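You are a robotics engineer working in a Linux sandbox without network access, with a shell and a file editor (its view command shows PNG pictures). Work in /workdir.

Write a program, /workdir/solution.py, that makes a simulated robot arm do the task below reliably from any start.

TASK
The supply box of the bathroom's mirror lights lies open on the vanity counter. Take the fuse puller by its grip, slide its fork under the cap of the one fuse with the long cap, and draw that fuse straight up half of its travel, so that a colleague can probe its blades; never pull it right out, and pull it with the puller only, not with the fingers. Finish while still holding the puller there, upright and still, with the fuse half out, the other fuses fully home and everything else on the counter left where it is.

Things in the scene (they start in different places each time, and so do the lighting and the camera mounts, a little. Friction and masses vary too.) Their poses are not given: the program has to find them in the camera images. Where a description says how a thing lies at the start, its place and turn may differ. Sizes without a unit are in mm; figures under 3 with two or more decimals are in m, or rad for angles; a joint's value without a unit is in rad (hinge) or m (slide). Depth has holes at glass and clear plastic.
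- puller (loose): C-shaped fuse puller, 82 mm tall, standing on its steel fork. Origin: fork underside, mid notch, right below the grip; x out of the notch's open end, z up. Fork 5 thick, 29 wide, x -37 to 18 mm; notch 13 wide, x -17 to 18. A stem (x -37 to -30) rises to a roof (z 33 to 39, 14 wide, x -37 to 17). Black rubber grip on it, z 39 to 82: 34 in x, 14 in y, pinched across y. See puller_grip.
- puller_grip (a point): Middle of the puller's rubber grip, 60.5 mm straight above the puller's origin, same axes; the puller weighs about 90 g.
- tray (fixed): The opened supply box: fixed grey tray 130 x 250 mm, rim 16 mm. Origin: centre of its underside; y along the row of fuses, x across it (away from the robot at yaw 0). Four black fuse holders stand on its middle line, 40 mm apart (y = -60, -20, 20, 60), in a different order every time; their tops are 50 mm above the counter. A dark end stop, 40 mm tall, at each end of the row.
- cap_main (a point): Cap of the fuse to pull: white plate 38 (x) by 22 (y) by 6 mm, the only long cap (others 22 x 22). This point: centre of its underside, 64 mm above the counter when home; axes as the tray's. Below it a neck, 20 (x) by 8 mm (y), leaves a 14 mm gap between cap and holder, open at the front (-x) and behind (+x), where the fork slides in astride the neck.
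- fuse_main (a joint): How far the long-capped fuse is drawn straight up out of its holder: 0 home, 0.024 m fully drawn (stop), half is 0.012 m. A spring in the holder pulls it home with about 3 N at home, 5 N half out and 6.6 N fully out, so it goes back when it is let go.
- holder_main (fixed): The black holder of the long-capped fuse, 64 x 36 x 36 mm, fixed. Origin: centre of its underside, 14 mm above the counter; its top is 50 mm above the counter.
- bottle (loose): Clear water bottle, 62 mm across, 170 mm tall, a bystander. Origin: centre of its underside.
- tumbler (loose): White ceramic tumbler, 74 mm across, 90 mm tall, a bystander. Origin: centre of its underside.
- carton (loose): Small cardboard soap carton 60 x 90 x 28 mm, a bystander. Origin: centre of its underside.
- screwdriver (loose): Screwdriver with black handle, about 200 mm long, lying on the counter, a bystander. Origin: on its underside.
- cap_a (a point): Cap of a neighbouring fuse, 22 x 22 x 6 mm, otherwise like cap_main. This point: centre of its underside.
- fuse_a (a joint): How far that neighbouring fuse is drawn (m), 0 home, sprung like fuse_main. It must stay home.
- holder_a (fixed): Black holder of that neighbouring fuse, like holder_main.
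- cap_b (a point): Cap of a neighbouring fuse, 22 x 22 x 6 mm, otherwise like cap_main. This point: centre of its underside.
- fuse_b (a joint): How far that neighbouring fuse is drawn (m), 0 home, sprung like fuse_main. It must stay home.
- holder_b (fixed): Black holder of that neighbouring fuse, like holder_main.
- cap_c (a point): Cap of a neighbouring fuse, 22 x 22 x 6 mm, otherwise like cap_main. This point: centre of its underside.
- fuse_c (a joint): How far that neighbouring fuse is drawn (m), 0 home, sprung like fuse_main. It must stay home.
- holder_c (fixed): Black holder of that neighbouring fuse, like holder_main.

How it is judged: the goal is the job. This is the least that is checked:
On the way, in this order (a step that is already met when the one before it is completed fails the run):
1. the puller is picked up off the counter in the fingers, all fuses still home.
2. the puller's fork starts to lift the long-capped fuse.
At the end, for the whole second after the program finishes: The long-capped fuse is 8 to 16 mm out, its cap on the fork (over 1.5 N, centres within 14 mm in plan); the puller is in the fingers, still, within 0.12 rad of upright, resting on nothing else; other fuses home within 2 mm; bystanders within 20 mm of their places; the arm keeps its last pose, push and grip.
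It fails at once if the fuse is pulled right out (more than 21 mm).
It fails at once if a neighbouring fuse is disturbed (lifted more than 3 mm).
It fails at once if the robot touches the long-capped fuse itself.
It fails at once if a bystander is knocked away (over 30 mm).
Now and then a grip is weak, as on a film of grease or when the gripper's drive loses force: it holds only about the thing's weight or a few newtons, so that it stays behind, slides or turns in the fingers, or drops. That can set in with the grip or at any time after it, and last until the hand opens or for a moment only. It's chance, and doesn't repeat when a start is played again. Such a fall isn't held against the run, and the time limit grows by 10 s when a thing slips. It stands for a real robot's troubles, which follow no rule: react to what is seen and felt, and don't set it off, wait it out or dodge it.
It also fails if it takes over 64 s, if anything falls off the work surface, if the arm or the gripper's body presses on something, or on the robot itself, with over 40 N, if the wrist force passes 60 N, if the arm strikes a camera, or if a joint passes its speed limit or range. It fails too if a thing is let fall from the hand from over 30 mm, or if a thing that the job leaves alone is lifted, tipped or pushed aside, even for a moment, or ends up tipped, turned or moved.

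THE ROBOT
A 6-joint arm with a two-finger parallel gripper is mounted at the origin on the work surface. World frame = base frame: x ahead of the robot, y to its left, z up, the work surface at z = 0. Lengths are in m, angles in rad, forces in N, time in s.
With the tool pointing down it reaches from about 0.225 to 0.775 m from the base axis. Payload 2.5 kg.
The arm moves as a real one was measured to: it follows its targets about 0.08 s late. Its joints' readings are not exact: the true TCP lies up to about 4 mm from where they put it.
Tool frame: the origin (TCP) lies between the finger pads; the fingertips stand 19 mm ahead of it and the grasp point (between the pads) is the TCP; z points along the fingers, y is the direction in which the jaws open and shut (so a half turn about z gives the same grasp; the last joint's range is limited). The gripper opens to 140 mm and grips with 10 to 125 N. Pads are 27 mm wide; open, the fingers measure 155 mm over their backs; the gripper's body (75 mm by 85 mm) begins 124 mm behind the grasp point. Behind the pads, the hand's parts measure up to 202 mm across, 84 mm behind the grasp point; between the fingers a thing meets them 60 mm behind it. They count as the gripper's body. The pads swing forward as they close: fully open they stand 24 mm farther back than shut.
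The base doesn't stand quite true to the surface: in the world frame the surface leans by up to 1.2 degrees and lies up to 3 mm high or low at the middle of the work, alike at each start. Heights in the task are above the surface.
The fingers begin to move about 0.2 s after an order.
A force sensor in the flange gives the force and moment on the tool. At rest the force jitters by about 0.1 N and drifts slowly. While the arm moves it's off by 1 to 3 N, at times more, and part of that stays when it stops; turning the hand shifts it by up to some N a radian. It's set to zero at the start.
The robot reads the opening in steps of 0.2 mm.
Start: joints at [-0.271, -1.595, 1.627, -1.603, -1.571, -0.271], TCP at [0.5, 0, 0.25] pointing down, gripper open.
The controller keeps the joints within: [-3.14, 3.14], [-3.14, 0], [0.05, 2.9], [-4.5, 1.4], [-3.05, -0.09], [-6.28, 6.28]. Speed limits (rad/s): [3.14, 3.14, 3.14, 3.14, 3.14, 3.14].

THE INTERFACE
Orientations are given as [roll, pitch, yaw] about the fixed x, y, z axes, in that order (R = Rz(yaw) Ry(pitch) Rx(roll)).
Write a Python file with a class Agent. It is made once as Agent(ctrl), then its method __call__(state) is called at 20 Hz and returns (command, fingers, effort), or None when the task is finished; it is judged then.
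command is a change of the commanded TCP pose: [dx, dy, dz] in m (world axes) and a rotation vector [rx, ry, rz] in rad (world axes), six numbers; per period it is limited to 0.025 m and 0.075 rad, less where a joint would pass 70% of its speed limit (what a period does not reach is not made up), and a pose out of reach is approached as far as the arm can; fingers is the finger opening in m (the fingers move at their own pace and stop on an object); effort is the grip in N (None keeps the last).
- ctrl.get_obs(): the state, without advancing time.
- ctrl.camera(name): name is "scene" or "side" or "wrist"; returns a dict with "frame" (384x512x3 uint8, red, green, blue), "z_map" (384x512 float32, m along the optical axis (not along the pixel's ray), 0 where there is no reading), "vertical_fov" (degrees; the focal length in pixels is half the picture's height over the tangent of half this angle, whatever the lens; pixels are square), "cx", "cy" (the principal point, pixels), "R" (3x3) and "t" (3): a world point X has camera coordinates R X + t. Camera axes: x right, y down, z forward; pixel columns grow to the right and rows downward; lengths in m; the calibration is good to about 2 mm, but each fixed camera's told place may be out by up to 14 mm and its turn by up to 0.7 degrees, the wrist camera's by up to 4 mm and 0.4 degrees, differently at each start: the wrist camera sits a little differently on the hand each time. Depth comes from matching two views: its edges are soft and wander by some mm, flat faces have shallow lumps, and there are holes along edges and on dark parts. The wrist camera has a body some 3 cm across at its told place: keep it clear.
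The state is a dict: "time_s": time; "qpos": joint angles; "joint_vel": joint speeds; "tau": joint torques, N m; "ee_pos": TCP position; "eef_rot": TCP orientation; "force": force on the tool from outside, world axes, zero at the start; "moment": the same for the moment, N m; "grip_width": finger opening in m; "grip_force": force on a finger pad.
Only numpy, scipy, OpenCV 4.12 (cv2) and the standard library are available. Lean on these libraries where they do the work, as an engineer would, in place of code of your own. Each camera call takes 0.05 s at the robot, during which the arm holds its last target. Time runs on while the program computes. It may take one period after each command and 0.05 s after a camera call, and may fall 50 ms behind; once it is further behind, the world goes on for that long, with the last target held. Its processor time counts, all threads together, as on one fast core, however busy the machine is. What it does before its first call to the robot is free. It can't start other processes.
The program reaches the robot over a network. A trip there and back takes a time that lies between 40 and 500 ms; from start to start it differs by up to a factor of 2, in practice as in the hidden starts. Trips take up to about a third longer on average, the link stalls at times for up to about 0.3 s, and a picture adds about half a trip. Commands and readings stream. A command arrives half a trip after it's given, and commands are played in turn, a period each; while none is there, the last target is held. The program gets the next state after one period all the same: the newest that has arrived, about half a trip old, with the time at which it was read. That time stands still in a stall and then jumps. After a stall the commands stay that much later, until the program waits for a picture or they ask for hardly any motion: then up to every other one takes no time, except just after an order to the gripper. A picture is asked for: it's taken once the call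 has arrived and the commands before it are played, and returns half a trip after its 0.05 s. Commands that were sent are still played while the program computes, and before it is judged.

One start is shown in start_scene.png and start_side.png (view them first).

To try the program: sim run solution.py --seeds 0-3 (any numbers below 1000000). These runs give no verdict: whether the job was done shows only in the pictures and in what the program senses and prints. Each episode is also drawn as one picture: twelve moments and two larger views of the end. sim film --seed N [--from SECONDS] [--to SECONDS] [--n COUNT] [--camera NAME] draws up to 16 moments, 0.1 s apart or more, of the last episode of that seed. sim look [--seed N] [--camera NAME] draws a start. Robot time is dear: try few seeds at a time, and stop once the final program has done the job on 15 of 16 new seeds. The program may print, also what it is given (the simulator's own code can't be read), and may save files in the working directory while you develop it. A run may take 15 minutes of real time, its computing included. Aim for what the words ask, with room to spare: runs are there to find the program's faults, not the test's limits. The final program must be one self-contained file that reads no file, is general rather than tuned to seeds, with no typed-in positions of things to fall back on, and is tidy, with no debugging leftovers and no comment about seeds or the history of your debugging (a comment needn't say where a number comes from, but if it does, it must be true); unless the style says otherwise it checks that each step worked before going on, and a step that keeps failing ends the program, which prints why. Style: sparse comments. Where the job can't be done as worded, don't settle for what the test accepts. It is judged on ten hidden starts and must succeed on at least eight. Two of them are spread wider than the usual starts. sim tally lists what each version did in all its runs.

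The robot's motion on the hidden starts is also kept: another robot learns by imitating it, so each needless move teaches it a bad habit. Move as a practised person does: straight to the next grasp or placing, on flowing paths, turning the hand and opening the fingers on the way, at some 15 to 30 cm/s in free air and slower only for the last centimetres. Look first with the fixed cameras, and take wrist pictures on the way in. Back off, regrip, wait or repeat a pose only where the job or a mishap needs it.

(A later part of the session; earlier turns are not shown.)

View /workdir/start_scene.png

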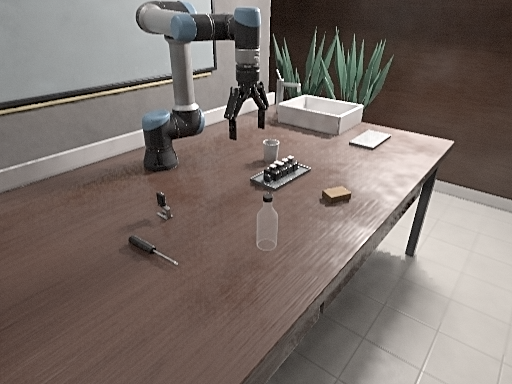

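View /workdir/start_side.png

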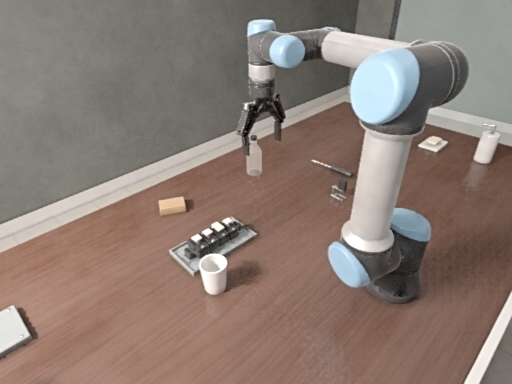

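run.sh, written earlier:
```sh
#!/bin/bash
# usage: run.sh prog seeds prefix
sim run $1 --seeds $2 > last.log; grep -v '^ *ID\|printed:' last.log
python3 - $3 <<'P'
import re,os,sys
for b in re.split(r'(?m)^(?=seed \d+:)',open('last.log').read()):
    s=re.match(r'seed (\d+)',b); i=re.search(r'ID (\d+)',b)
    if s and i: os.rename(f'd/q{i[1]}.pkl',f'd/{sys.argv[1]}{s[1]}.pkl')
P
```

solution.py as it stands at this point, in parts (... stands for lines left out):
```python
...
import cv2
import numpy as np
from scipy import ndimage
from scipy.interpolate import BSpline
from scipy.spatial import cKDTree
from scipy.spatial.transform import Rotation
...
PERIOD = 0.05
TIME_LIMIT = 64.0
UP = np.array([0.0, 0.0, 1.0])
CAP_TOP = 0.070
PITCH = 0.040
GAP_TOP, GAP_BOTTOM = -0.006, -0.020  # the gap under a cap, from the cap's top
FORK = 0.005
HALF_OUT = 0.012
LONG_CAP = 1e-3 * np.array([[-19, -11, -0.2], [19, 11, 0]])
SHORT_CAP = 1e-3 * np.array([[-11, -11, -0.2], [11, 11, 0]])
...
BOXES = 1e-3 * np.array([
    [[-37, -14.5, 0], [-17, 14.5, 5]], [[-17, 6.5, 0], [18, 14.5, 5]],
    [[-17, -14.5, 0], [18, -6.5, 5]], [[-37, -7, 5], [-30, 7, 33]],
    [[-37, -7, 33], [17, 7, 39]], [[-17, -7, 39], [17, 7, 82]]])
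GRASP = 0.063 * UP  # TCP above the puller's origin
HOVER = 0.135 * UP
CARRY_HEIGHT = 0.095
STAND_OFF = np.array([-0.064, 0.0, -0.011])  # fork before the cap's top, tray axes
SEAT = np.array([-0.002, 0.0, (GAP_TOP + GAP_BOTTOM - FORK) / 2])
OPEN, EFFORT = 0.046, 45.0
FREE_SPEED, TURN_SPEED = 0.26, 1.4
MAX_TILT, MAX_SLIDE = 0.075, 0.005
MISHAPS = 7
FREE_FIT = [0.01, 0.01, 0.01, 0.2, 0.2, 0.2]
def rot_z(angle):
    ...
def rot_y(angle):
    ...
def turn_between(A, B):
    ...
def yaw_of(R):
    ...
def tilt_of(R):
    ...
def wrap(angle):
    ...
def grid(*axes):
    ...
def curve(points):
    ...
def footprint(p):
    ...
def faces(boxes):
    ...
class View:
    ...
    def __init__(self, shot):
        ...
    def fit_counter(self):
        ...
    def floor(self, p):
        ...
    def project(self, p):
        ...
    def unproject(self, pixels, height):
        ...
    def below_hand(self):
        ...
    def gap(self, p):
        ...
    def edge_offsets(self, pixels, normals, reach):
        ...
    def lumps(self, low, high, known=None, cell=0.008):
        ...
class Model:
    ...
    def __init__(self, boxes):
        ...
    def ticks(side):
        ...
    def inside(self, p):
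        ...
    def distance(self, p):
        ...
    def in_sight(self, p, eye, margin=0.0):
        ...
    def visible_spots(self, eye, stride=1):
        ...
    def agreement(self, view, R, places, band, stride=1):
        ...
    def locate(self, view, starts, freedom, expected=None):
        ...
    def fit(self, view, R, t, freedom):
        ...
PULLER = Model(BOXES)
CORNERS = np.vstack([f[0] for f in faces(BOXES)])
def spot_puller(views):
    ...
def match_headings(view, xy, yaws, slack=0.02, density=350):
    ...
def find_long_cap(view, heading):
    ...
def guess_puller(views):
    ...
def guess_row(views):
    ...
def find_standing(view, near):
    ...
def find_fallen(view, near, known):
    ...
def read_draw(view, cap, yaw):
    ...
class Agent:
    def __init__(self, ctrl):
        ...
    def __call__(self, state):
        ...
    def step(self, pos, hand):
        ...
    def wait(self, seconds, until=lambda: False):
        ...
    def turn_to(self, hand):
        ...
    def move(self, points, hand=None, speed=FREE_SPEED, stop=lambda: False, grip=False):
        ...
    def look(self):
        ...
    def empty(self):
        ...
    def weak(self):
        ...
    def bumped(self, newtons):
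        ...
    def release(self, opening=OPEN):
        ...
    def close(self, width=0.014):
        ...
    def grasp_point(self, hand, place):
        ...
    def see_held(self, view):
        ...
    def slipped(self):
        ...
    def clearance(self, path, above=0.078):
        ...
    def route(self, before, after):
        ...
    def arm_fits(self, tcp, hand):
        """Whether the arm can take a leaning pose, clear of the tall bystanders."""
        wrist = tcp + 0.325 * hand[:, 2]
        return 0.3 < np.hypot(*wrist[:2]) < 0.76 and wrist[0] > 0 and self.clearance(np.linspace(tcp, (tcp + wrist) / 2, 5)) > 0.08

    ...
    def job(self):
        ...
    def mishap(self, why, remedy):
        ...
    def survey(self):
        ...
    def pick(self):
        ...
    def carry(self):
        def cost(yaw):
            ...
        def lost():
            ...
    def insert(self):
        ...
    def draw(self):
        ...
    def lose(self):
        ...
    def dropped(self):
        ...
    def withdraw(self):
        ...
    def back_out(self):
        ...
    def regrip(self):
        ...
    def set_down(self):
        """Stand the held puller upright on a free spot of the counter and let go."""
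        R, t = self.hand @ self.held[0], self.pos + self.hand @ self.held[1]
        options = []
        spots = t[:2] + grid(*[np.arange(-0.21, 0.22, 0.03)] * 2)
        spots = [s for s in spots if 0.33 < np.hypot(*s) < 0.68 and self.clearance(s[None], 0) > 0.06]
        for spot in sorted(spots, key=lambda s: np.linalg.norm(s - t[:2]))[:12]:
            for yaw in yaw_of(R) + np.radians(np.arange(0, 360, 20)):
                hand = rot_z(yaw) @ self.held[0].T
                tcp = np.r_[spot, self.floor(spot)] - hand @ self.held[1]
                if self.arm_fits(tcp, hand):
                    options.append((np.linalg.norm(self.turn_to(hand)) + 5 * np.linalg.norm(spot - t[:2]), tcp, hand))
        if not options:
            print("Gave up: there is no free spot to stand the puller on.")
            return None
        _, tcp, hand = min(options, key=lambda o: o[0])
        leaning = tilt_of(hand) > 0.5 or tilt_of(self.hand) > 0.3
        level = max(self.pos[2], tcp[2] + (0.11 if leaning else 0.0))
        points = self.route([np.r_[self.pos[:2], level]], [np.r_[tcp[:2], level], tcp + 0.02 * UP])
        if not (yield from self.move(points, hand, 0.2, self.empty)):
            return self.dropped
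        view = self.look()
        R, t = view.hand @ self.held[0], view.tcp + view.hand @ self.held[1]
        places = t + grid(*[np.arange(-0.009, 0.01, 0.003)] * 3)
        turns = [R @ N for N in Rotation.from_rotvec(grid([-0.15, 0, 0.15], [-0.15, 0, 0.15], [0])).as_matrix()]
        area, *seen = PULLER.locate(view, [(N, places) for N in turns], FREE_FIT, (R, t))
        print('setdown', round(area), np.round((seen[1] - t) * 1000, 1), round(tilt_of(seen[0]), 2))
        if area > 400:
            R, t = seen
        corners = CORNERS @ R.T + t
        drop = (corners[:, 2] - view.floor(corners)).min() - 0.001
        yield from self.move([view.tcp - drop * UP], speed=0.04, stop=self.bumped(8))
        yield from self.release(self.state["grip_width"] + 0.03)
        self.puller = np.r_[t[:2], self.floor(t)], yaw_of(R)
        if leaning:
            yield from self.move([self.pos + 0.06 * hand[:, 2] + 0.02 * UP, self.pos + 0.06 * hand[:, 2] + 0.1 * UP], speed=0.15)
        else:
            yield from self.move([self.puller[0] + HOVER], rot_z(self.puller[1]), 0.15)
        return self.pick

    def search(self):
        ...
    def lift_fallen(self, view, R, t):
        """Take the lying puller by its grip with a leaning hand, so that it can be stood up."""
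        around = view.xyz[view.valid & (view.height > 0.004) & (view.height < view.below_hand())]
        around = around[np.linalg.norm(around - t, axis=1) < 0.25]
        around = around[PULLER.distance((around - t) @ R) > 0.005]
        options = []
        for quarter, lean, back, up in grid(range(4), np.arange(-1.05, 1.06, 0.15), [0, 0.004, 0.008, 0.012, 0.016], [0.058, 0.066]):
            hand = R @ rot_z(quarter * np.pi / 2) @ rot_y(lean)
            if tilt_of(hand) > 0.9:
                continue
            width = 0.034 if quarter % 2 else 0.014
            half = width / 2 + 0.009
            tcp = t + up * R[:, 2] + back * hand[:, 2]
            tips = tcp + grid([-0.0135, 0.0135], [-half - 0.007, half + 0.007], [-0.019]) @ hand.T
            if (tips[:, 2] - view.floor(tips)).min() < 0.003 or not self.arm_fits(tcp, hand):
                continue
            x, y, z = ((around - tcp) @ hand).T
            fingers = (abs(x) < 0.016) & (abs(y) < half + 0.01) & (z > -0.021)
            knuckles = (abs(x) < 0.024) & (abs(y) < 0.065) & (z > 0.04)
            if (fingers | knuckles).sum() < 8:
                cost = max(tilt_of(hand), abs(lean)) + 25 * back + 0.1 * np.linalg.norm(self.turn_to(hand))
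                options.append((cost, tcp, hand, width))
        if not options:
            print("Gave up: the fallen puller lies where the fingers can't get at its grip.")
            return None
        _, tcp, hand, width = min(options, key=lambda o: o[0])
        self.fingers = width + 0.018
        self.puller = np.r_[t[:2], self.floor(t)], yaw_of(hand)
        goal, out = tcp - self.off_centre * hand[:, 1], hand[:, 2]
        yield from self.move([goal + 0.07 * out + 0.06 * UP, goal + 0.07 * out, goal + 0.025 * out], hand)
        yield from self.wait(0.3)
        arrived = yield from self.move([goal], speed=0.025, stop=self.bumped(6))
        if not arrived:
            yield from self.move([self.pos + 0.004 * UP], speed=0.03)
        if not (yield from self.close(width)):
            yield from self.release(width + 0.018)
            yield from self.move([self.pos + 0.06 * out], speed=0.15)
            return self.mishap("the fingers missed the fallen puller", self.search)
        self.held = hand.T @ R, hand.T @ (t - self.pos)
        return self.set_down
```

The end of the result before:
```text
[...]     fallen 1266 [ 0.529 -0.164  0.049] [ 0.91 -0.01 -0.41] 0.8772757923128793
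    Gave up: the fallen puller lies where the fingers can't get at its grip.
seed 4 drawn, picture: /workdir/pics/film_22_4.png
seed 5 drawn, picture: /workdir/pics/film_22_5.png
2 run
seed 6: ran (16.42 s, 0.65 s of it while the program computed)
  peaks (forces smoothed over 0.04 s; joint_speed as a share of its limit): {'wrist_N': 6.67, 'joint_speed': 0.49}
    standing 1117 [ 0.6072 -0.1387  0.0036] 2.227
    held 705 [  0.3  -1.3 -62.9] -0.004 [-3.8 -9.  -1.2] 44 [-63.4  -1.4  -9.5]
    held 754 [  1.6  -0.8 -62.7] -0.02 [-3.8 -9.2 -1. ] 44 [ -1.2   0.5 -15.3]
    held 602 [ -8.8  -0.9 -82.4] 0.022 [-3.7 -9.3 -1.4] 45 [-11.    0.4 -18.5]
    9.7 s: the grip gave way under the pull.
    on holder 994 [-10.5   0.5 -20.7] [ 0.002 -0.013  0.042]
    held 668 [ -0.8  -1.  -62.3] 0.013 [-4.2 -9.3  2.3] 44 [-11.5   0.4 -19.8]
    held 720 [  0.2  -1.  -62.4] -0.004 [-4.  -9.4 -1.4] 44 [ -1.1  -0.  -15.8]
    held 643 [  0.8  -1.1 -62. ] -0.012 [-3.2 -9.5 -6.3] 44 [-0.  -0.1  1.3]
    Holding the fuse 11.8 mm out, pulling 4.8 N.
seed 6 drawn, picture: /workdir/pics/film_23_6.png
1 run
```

```bash
cd /workdir; python3 - <<'E'
t=open('solution.py').read()
t=t.replace('''        """Whether the arm can take a leaning pose, clear of the tall bystanders."""
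        wrist = tcp + 0.325 * hand[:, 2]
        return 0.3 < np.hypot(*wrist[:2]) < 0.76 and wrist[0] > 0 and self.clearance(np.linspace(tcp, (tcp + wrist) / 2, 5)) > 0.08
''','''        """Whether the arm can take a leaning pose with hand and camera clear of everything."""
        wrist = tcp + 0.325 * hand[:, 2]
        if not (0.3 < np.hypot(*wrist[:2]) < 0.76 and wrist[0] > 0):
            return False
        body = np.linspace(tcp + 0.13 * hand[:, 2], wrist, 5)
        camera = tcp + hand @ self.mount[1]
        return (self.clutter.query(body)[0].min() > 0.07 and self.clutter.query(camera)[0] > 0.045 and camera[2] > 0.05
                and self.clearance(np.array([tcp, (tcp + body[0]) / 2, body[0], camera]), 0.12) > 0.08)
''')
t=t.replace("np.arange(-1.05, 1.06, 0.15)","np.arange(-1.05, 1.06, 0.075)").replace("if tilt_of(hand) > 0.9:","if tilt_of(hand) > 1.05:")
open('solution.py','w').write(t)
E
. inj.sh; inj "'t0',16,5,0.03,45" 5-5 c;  inj "'t0',24,5,0.03,45" 7-9 c
```

```text
seed 5: ran (12.62 s, 0.98 s of it while the program computed)
  peaks (forces smoothed over 0.04 s; joint_speed as a share of its limit): {'wrist_N': 3.59, 'joint_speed': 0.55}
    standing 1081 [ 0.4436 -0.2934 -0.0023] 1.486
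    7.4 s: the puller dropped.
    fallen 1644 [ 0.531 -0.137  0.014] [ 0.03  0.99 -0.1 ] 0.9098712446351931
    Gave up: the fallen puller lies where the fingers can't get at its grip.
seed 5 drawn, picture: /workdir/pics/film_24_5.png
1 run
seed 7: ran (11.88 s, 1.18 s of it while the program computed)
  peaks (forces smoothed over 0.04 s; joint_speed as a share of its limit): {'wrist_N': 2.25, 'joint_speed': 0.42}
    standing 1004 [ 0.526  -0.1136  0.0026] -2.82
    held 120 [-12.    1.4 -94.9] 0.172 [-5.  -2.3  0.4] 0 [-75.7   1.4 -40.8]
    8.5 s: the puller is out of the fingers.
    fallen 1945 [0.591 0.2   0.029] [-0.07  0.98 -0.17] 0.9786585365853658
    Gave up: the fallen puller lies where the fingers can't get at its grip.
seed 8: ran (10.45 s, 1.0 s of it while the program computed)
  peaks (forces smoothed over 0.04 s; joint_speed as a share of its limit): {'wrist_N': 3.32, 'joint_speed': 0.2}
    standing 1003 [ 4.133e-01 -2.354e-01 -1.000e-04] -0.559
    7.0 s: the puller dropped.
    fallen 1752 [0.482 0.029 0.033] [ 0.02 -0.98 -0.2 ] 0.9580663948747816
    Gave up: the fallen puller lies where the fingers can't get at its grip.
seed 9: ran (10.44 s, 1.0 s of it while the program computed)
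  peaks (forces smoothed over 0.04 s; joint_speed as a share of its limit): {'wrist_N': 3.19, 'joint_speed': 0.4}
    standing 1054 [ 0.4328 -0.2688  0.0005] 0.78
    held 65 [ -30.6    2.7 -102.7] 0.277 [ 0.2 -0.5 -0.6] 0 [-94.9   2.5 -48.5]
    7.2 s: the puller is out of the fingers.
    fallen 2033 [0.474 0.021 0.018] [-0.02 -1.   -0.09] 0.9500764136525726
    Gave up: the fallen puller lies where the fingers can't get at its grip.
seed 7 drawn, picture: /workdir/pics/film_27_7.png
seed 8 drawn, picture: /workdir/pics/film_27_8.png
seed 9 drawn, picture: /workdir/pics/film_27_9.png
3 run
```

```bash
cd /workdir; cat > t5.py <<'E'
from solution import *; import pickle,sys
class C:
    def __init__(s,S): s.S=S; s.i=0
    def get_obs(s): return s.S[max(s.i-1,0)][4]
    def camera(s,n): s.i+=1; return s.S[s.i-1][1]
def load(name,k=-1):
    S,L=pickle.load(open(f'd/{name}.pkl','rb')); c=C(S); a=Agent(c); a.survey(); c.i=k%len(S); a.pos,a.hand=S[k][2:4]; return a,a.look()
if __name__=='__main__':
  ims=[]
  for n in sys.argv[1:]:
    a,v=load(n); R,t=find_fallen(v,v.tcp,a.known); im=cv2.resize(v.rgb[...,::-1],None,fx=2,fy=2)
    for q in v.project(PULLER.rims[:,0]@R.T+t): cv2.circle(im,tuple(np.rint(q*2+.5).astype(int).tolist()),0,(0,255,0),-1)
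    ims.append(im); print(next(a.lift_fallen(v,R,t),None))
  cv2.imwrite('v.png',np.vstack([np.hstack(ims[:2]),np.hstack(ims[2:4])]))
E
python3 t5.py c5 c7 c8 c9
```

View /workdir/v.png

```text
fallen 1644 [ 0.531 -0.137  0.014] [ 0.03  0.99 -0.1 ] 0.9098712446351931
Gave up: the fallen puller lies where the fingers can't get at its grip.
None
fallen 1945 [0.591 0.2   0.029] [-0.07  0.98 -0.17] 0.9786585365853658
Gave up: the fallen puller lies where the fingers can't get at its grip.
None
fallen 1752 [0.482 0.029 0.033] [ 0.02 -0.98 -0.2 ] 0.9580663948747816
Gave up: the fallen puller lies where the fingers can't get at its grip.
None
fallen 2033 [0.474 0.021 0.018] [-0.02 -1.   -0.09] 0.9500764136525726
Gave up: the fallen puller lies where the fingers can't get at its grip.
None
```

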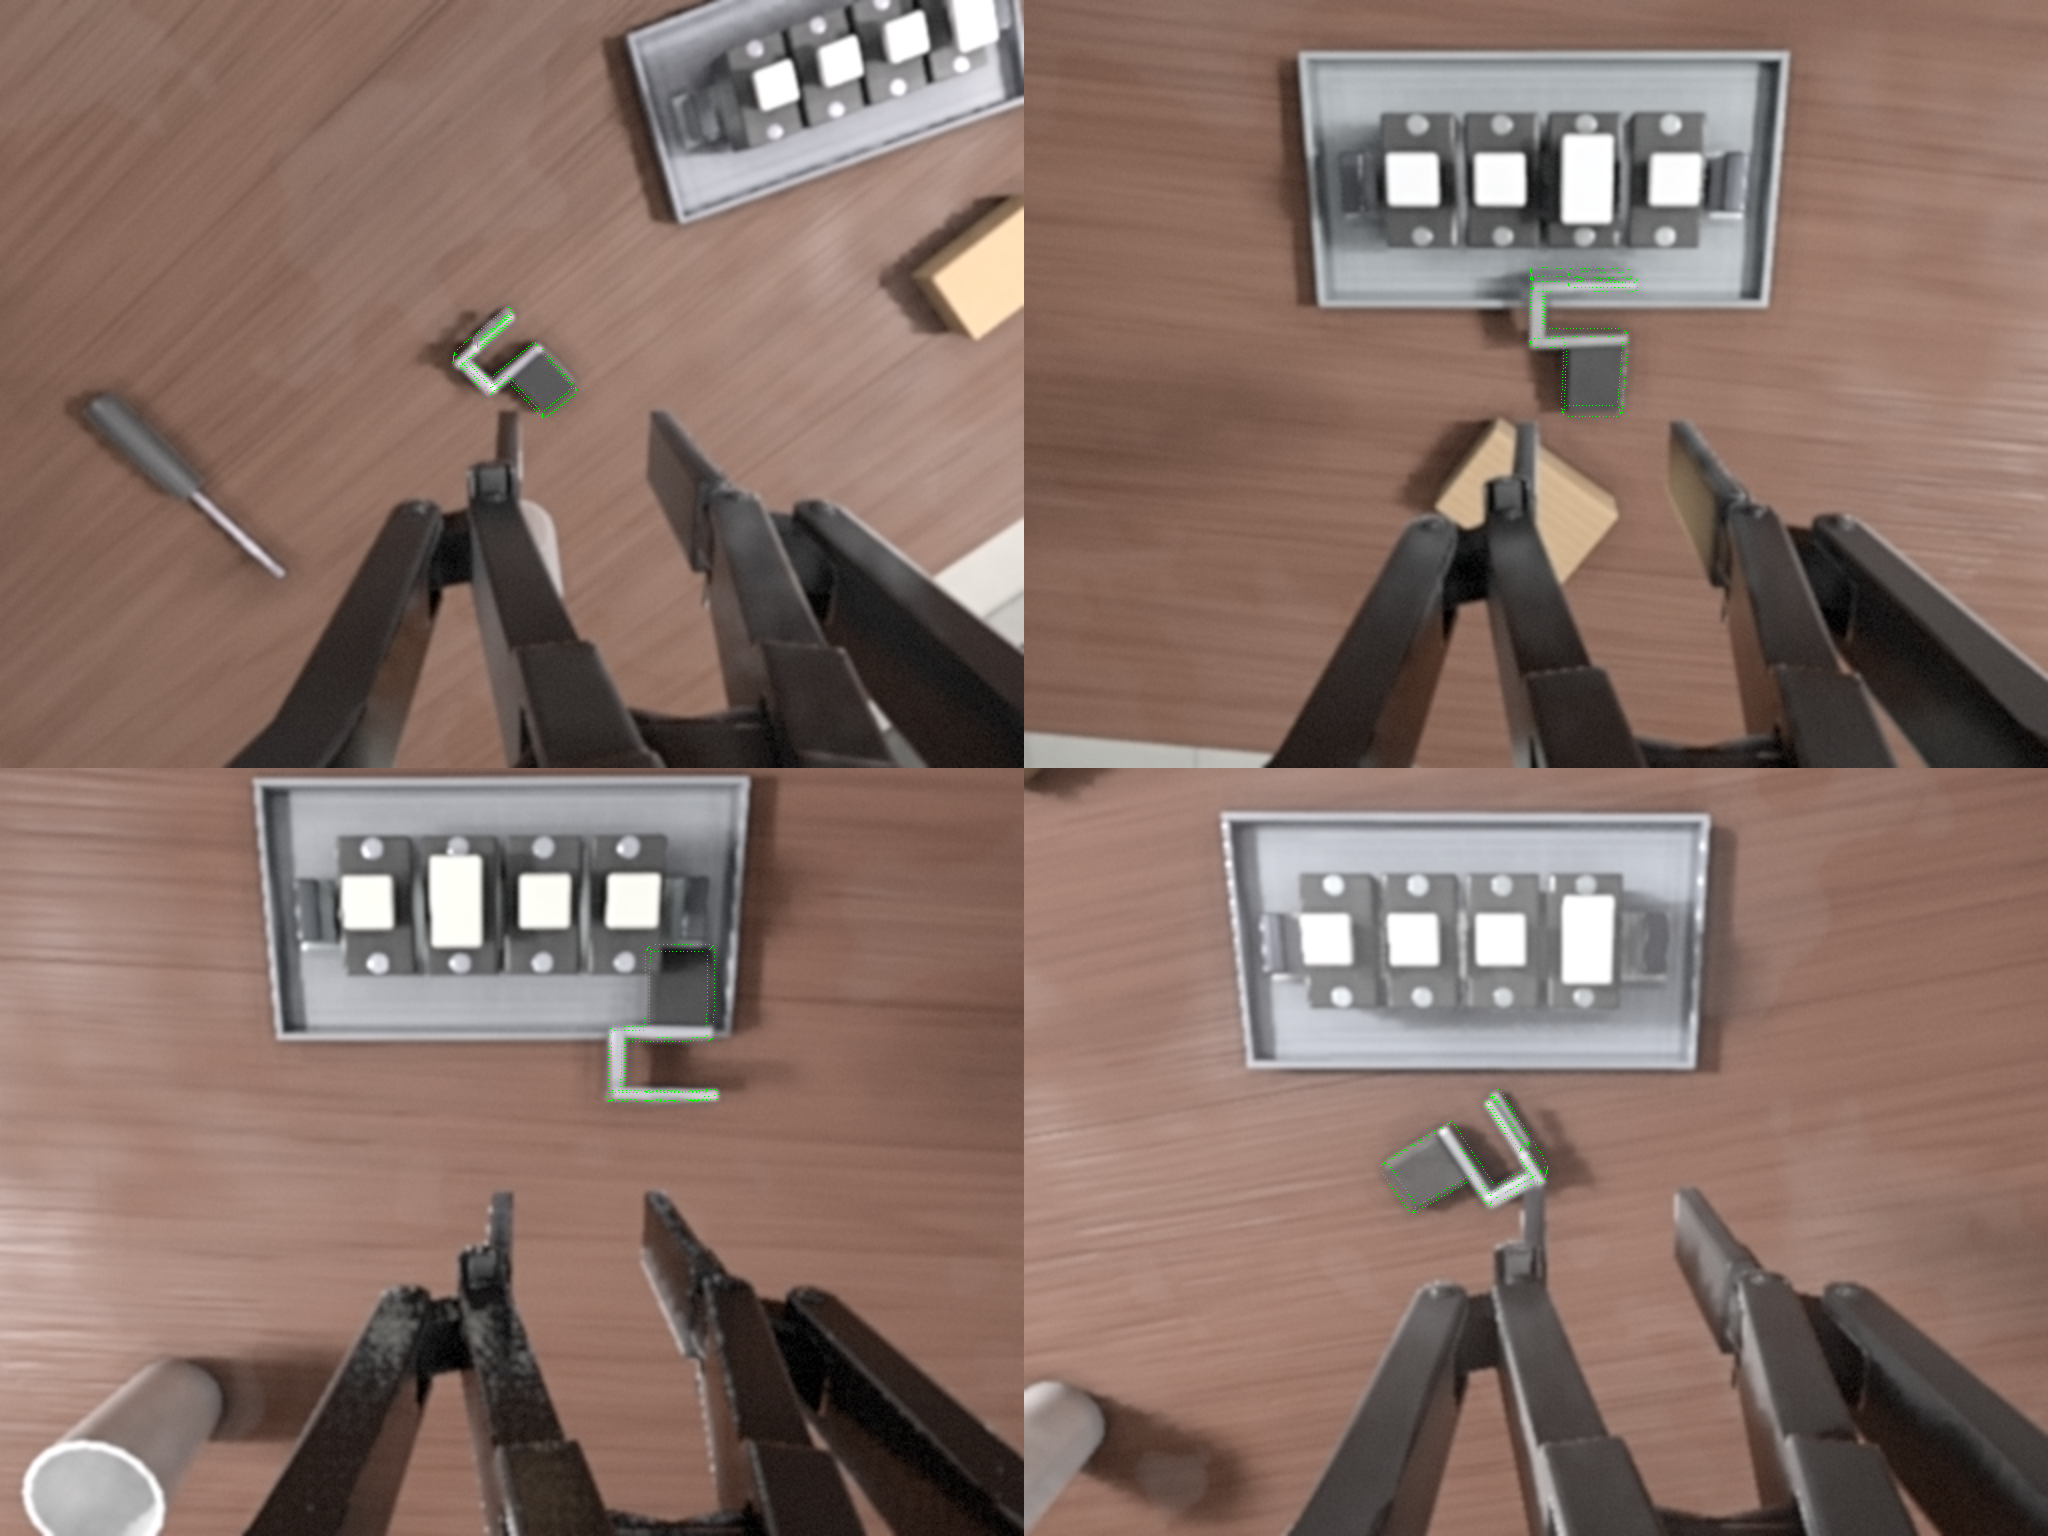

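```bash
cd /workdir; python3 - <<'E'
t=open('solution.py').read()
a=t.index("        for quarter, lean, back, up in"); b=t.index("        if not options:\n            print(\"Gave up: the fallen")
t=t[:a]+'''        for quarter, lean, up in grid(range(4), np.arange(-1.05, 1.06, 0.075), np.arange(0.052, 0.085, 0.006)):
            hand = R @ rot_z(quarter * np.pi / 2) @ rot_y(lean)
            if tilt_of(hand) > 1.05:
                continue
            width, face = (0.034, 0.014) if quarter % 2 else (0.014, 0.034)
            half = width / 2 + 0.009
            tcp = t + up * R[:, 2]
            tips = tcp + grid([-0.0135, 0.0135], [-half - 0.007, half + 0.007], [-0.019]) @ hand.T
            tcp = tcp + max(0.003 - (tips[:, 2] - view.floor(tips)).min(), 0) * UP
            side = grid(np.arange(0.001 - face / 2, face / 2, 0.002), [0], np.arange(0.034, 0.082, 0.002))
            x, _, z = ((side @ (R @ rot_z(quarter * np.pi / 2)).T + t - tcp) @ hand).T
            contact = 4 * np.sum((abs(x) < 0.0135) & (z > -0.019))
            if contact < 90 or not self.arm_fits(tcp, hand):
                continue
            x, y, z = ((around - tcp) @ hand).T
            fingers = (abs(x) < 0.016) & (abs(y) < half + 0.01) & (z > -0.021)
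            knuckles = (abs(x) < 0.024) & (abs(y) < 0.065) & (z > 0.04)
            if (fingers | knuckles).sum() < 8:
                cost = max(tilt_of(hand), abs(lean)) + 40 / contact + 8 * abs(up - 0.058) + 0.1 * np.linalg.norm(self.turn_to(hand))
                options.append((cost, tcp, hand, width))
'''+t[b:]
t=t.replace("        self.fingers = width + 0.018\n","        print('lean', len(options), np.round(hand[:, 2], 2), np.round(tcp, 3))\n        self.fingers = width + 0.018\n")
open('solution.py','w').write(t)
E
python3 t5.py c5 c7 c8 c9 | cut -c1-100
```

```text
fallen 1644 [ 0.531 -0.137  0.014] [ 0.03  0.99 -0.1 ] 0.9098712446351931
Gave up: the fallen puller lies where the fingers can't get at its grip.
None
fallen 1945 [0.591 0.2   0.029] [-0.07  0.98 -0.17] 0.9786585365853658
Gave up: the fallen puller lies where the fingers can't get at its grip.
None
fallen 1752 [0.482 0.029 0.033] [ 0.02 -0.98 -0.2 ] 0.9580663948747816
Gave up: the fallen puller lies where the fingers can't get at its grip.
None
fallen 2033 [0.474 0.021 0.018] [-0.02 -1.   -0.09] 0.9500764136525726
lean 57 [-0.27  0.69  0.67] [0.452 0.074 0.03 ]
(array([-0.00032288,  0.00170436, -0.00058344, -0.00437254, -0.00519919,
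       -0.00733821]), 0.052000000000000005, 45.0)
```

```bash
cd /workdir; cat solution.py rec.py > dev.py; ./run.sh dev.py 100-113 e | grep -v drawn | cut -c1-130
```

```text
seed 100: ran (13.81 s, 0.49 s of it while the program computed)
  peaks (forces smoothed over 0.04 s; joint_speed as a share of its limit): {'wrist_N': 6.43, 'joint_speed': 0.5}
    standing 792 [ 5.166e-01 -1.330e-01  2.000e-04] 1.73
    held 655 [  0.   -0.4 -63. ] -0.006 [-1.1  6.7 -0.8] 44 [-63.6  -0.2  -8.9]
    held 761 [  1.2   0.1 -62.4] -0.033 [-0.8  6.8 -0.6] 18 [ -1.2   0.4 -15. ]
    held 669 [  1.5   0.1 -64.6] -0.03 [-0.2  7.2 -5.7] 48 [-0.3  0.7 -1.3]
    held 680 [  1.1   0.1 -64.6] -0.025 [-0.2  6.5 -6.5] 48 [-0.6  0.7  0.9]
    Holding the fuse 11.5 mm out, pulling 5.9 N.
seed 101: ran (12.85 s, 0.46 s of it while the program computed)
  peaks (forces smoothed over 0.04 s; joint_speed as a share of its limit): {'wrist_N': 6.56, 'joint_speed': 0.38}
    standing 1169 [ 4.935e-01 -3.009e-01  3.000e-04] -2.799
    held 748 [  0.1  -0.8 -62.7] -0.005 [ 3.6 -7.7 -0.9] 44 [-63.6  -0.8  -9.3]
    held 619 [ -1.6  -0.3 -62.2] 0.017 [ 4.  -7.7 -0.5] 44 [ -4.1   0.5 -15.1]
    held 678 [  0.8  -0.3 -61.9] -0.024 [ 4.2 -8.  -7.3] 44 [-0.9  0.5  1.2]
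    Holding the fuse 11.5 mm out, pulling 6.8 N.
seed 102: ran (12.82 s, 0.39 s of it while the program computed)
  peaks (forces smoothed over 0.04 s; joint_speed as a share of its limit): {'wrist_N': 6.28, 'joint_speed': 0.33}
    standing 1066 [ 0.3832 -0.2815 -0.0053] -2.308
    held 624 [ -1.3  -0.4 -62.4] -0.002 [ 1.4  0.1 -0.7] 44 [-65.1  -0.5  -9.5]
    held 726 [ -0.3   0.  -62. ] -0.011 [ 1.   0.4 -0.1] 44 [ -1.7   0.5 -15.1]
    held 669 [  0.1   0.1 -62.1] -0.02 [ 2.7  0.1 -5.7] 44 [-0.3  0.6  0.8]
    Holding the fuse 11.5 mm out, pulling 5.6 N.
seed 103: ran (16.67 s, 0.52 s of it while the program computed)
  peaks (forces smoothed over 0.04 s; joint_speed as a share of its limit): {'wrist_N': 6.23, 'joint_speed': 0.56}
    standing 1103 [ 0.4386 -0.2756 -0.002 ] 2.236
    6.4 s: the puller stayed behind.
    standing 1107 [ 0.4434 -0.272  -0.0018] 2.355
    held 709 [  0.5  -2.2 -62.4] -0.005 [-5.4 -0.  -0.6] 44 [-63.1  -2.2  -8.5]
    held 665 [  1.4  -1.8 -62.1] -0.018 [-5.2  0.2 -0.8] 44 [ -1.5   0.4 -15.2]
    held 635 [  1.4  -2.1 -61.9] -0.025 [-4.4 -0.1 -6.8] 44 [-0.8  0.   1. ]
    Holding the fuse 11.5 mm out, pulling 6.1 N.
seed 104: ran (11.55 s, 0.33 s of it while the program computed)
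  peaks (forces smoothed over 0.04 s; joint_speed as a share of its limit): {'wrist_N': 6.17, 'joint_speed': 0.21}
    standing 973 [ 0.475  -0.1205  0.0024] -0.421
    held 750 [  1.3   0.6 -63.3] 0.005 [ 0.  -0.4 -0.3] 44 [-63.    0.5  -9.7]
    held 717 [  3.4   0.8 -63. ] -0.029 [-0.8 -0.4 -0.9] 44 [ -0.7   0.2 -15.2]
    held 685 [  3.6   0.7 -62.5] -0.04 [ 0.7 -0.8 -6.7] 44 [-0.1  0.1  1.4]
    Holding the fuse 12.3 mm out, pulling 5.9 N.
seed 105: ran (12.12 s, 0.45 s of it while the program computed)
  peaks (forces smoothed over 0.04 s; joint_speed as a share of its limit): {'wrist_N': 6.31, 'joint_speed': 0.48}
    standing 1120 [ 0.5134 -0.099   0.0021] 2.526
    held 598 [ -0.5  -4.1 -62.9] -0.024 [-3.4 -8.5 -0.5] 44 [-64.3  -4.  -10.1]
    held 695 [ -0.6  -3.6 -62.8] -0.016 [-3.3 -8.4 -0.4] 44 [ -2.2   0.4 -15.4]
    held 591 [  0.3  -3.8 -62.7] -0.034 [-2.5 -8.8 -6.3] 44 [-1.   0.4  1. ]
    Holding the fuse 11.9 mm out, pulling 5.8 N.
seed 106: ran (12.14 s, 0.43 s of it while the program computed)
  peaks (forces smoothed over 0.04 s; joint_speed as a share of its limit): {'wrist_N': 6.65, 'joint_speed': 0.42}
    standing 1009 [ 0.5295 -0.1258  0.0011] -3.109
    held 668 [ -0.7  -0.9 -62.3] 0.012 [ 0.6 -6.7 -1.1] 44 [-64.4  -0.9  -8.6]
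    held 591 [ -1.   -0.2 -62.1] 0.007 [ 1.  -7.1 -0.7] 44 [ -2.6   0.6 -15.3]
    held 587 [  0.1   0.  -61.9] -0.012 [ 1.8 -8.1 -6.5] 44 [-0.8  0.8  1. ]
    Holding the fuse 11.6 mm out, pulling 5.8 N.
seed 107: ran (10.93 s, 0.4 s of it while the program computed)
  peaks (forces smoothed over 0.04 s; joint_speed as a share of its limit): {'wrist_N': 6.33, 'joint_speed': 0.22}
    standing 1250 [ 0.4063 -0.1915 -0.0014] 0.104
    held 719 [  2.6  -0.2 -66.4] -0.032 [ 0.5  0.5 -0.3] 48 [-61.7  -0.2 -12.1]
    held 652 [  1.9  -0.3 -66.5] -0.019 [ 1.7  0.8 -0.1] 48 [ -3.2  -0.  -15.7]
    held 574 [  2.5  -0.1 -66.2] -0.038 [ 2.6  1.4 -6.8] 48 [-2.5  0.2  1.1]
    Holding the fuse 12.5 mm out, pulling 6.7 N.
seed 108: ran (13.0 s, 0.4 s of it while the program computed)
  peaks (forces smoothed over 0.04 s; joint_speed as a share of its limit): {'wrist_N': 6.33, 'joint_speed': 0.53}
    standing 1165 [ 0.524  -0.2749 -0.0024] 2.744
    held 665 [  1.6   0.1 -63.2] -0.036 [ 0.  -4.  -0.8] 44 [-62.    0.   -9.3]
    held 663 [  3.    0.4 -62.6] -0.054 [-0.3 -4.2 -1.9] 44 [ -0.8   0.3 -14.9]
    held 716 [  2.9   0.3 -62.8] -0.058 [ 0.  -3.9 -6.4] 44 [-0.3  0.1  0.5]
    Holding the fuse 11.6 mm out, pulling 4.5 N.
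seed 109: ran (12.62 s, 0.33 s of it while the program computed)
  peaks (forces smoothed over 0.04 s; joint_speed as a share of its limit): {'wrist_N': 6.19, 'joint_speed': 0.18}
    standing 861 [ 0.5096 -0.248  -0.001 ] -0.898
    held 611 [ -0.9  -4.  -62.7] 0.008 [-0.7 -0.7  0.2] 44 [-65.2  -4.   -9.8]
    held 641 [ -0.2  -4.  -62.4] -0.004 [-0.6 -0.6 -0.3] 44 [ -1.6   0.  -15.3]
    held 664 [  1.  -4. -62.] -0.019 [ 0.1 -0.7 -6.3] 44 [-0.5  0.   1.2]
    Holding the fuse 11.5 mm out, pulling 6.0 N.
seed 110: ran (12.23 s, 0.42 s of it while the program computed)
  peaks (forces smoothed over 0.04 s; joint_speed as a share of its limit): {'wrist_N': 6.59, 'joint_speed': 0.15}
    standing 1044 [ 6.115e-01 -3.182e-01  2.000e-04] -0.865
    held 738 [ -1.2   0.1 -62.8] 0.025 [-1.5 -0.7 -0.7] 44 [-65.5  -0.1  -9.1]
    held 572 [  0.    0.3 -62.4] -0.008 [-0.8 -0.3 -0.9] 44 [ -1.5   0.2 -15.2]
    held 616 [  0.1   0.4 -63. ] -0.007 [-0.2 -1.3 -6.4] 44 [-1.   0.2  0.2]
    Holding the fuse 11.8 mm out, pulling 5.5 N.
seed 111: ran (13.26 s, 0.35 s of it while the program computed)
  peaks (forces smoothed over 0.04 s; joint_speed as a share of its limit): {'wrist_N': 6.58, 'joint_speed': 0.38}
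    standing 995 [ 0.4724 -0.1864 -0.0006] -2.415
    held 627 [  0.5  -1.  -62.3] -0.025 [-5.2 -0.1  0.1] 44 [-63.2  -1.   -9.7]
    held 700 [  1.9  -0.6 -62.2] -0.047 [-4.9 -0.5 -0.3] 44 [ -0.9   0.4 -15.4]
    held 629 [  1.3  -0.4 -62.2] -0.039 [-3.8 -1.3 -5.8] 44 [-0.9  0.7  0.8]
    Holding the fuse 11.5 mm out, pulling 5.5 N.
seed 112: ran (12.5 s, 0.35 s of it while the program computed)
  peaks (forces smoothed over 0.04 s; joint_speed as a share of its limit): {'wrist_N': 6.31, 'joint_speed': 0.48}
    standing 1131 [ 0.6487 -0.1328  0.0028] -1.542
    held 657 [ -0.5  -1.8 -62.7] 0.012 [ 0.2 -0.6 -0.5] 44 [-64.5  -1.8  -8.8]
    held 554 [  0.2  -1.6 -63. ] -0.004 [-0.2 -0.5 -0.5] 44 [ -2.    0.1 -15.9]
    held 548 [  1.5  -1.4 -61.9] -0.028 [ 1.9 -0.4 -6.3] 44 [-0.2  0.2  2.1]
    Holding the fuse 12.3 mm out, pulling 5.8 N.
seed 113: ran (10.13 s, 0.38 s of it while the program computed)
  peaks (forces smoothed over 0.04 s; joint_speed as a share of its limit): {'wrist_N': 6.55, 'joint_speed': 0.22}
    standing 989 [ 0.4481 -0.1079 -0.0005] 0.091
    held 733 [ -1.2  -0.8 -62.2] 0.024 [-0.9  0.2 -0. ] 44 [-65.4  -0.7  -9.6]
    held 674 [ -0.6  -0.6 -62. ] 0.012 [-0.8  0.2 -0.7] 44 [ -1.8   0.3 -15.4]
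    held 537 [  1.   -0.5 -61.8] -0.024 [-0.4  0.1 -5.6] 44 [-0.2  0.4  1. ]
    Holding the fuse 11.5 mm out, pulling 4.8 N.
14 run
```

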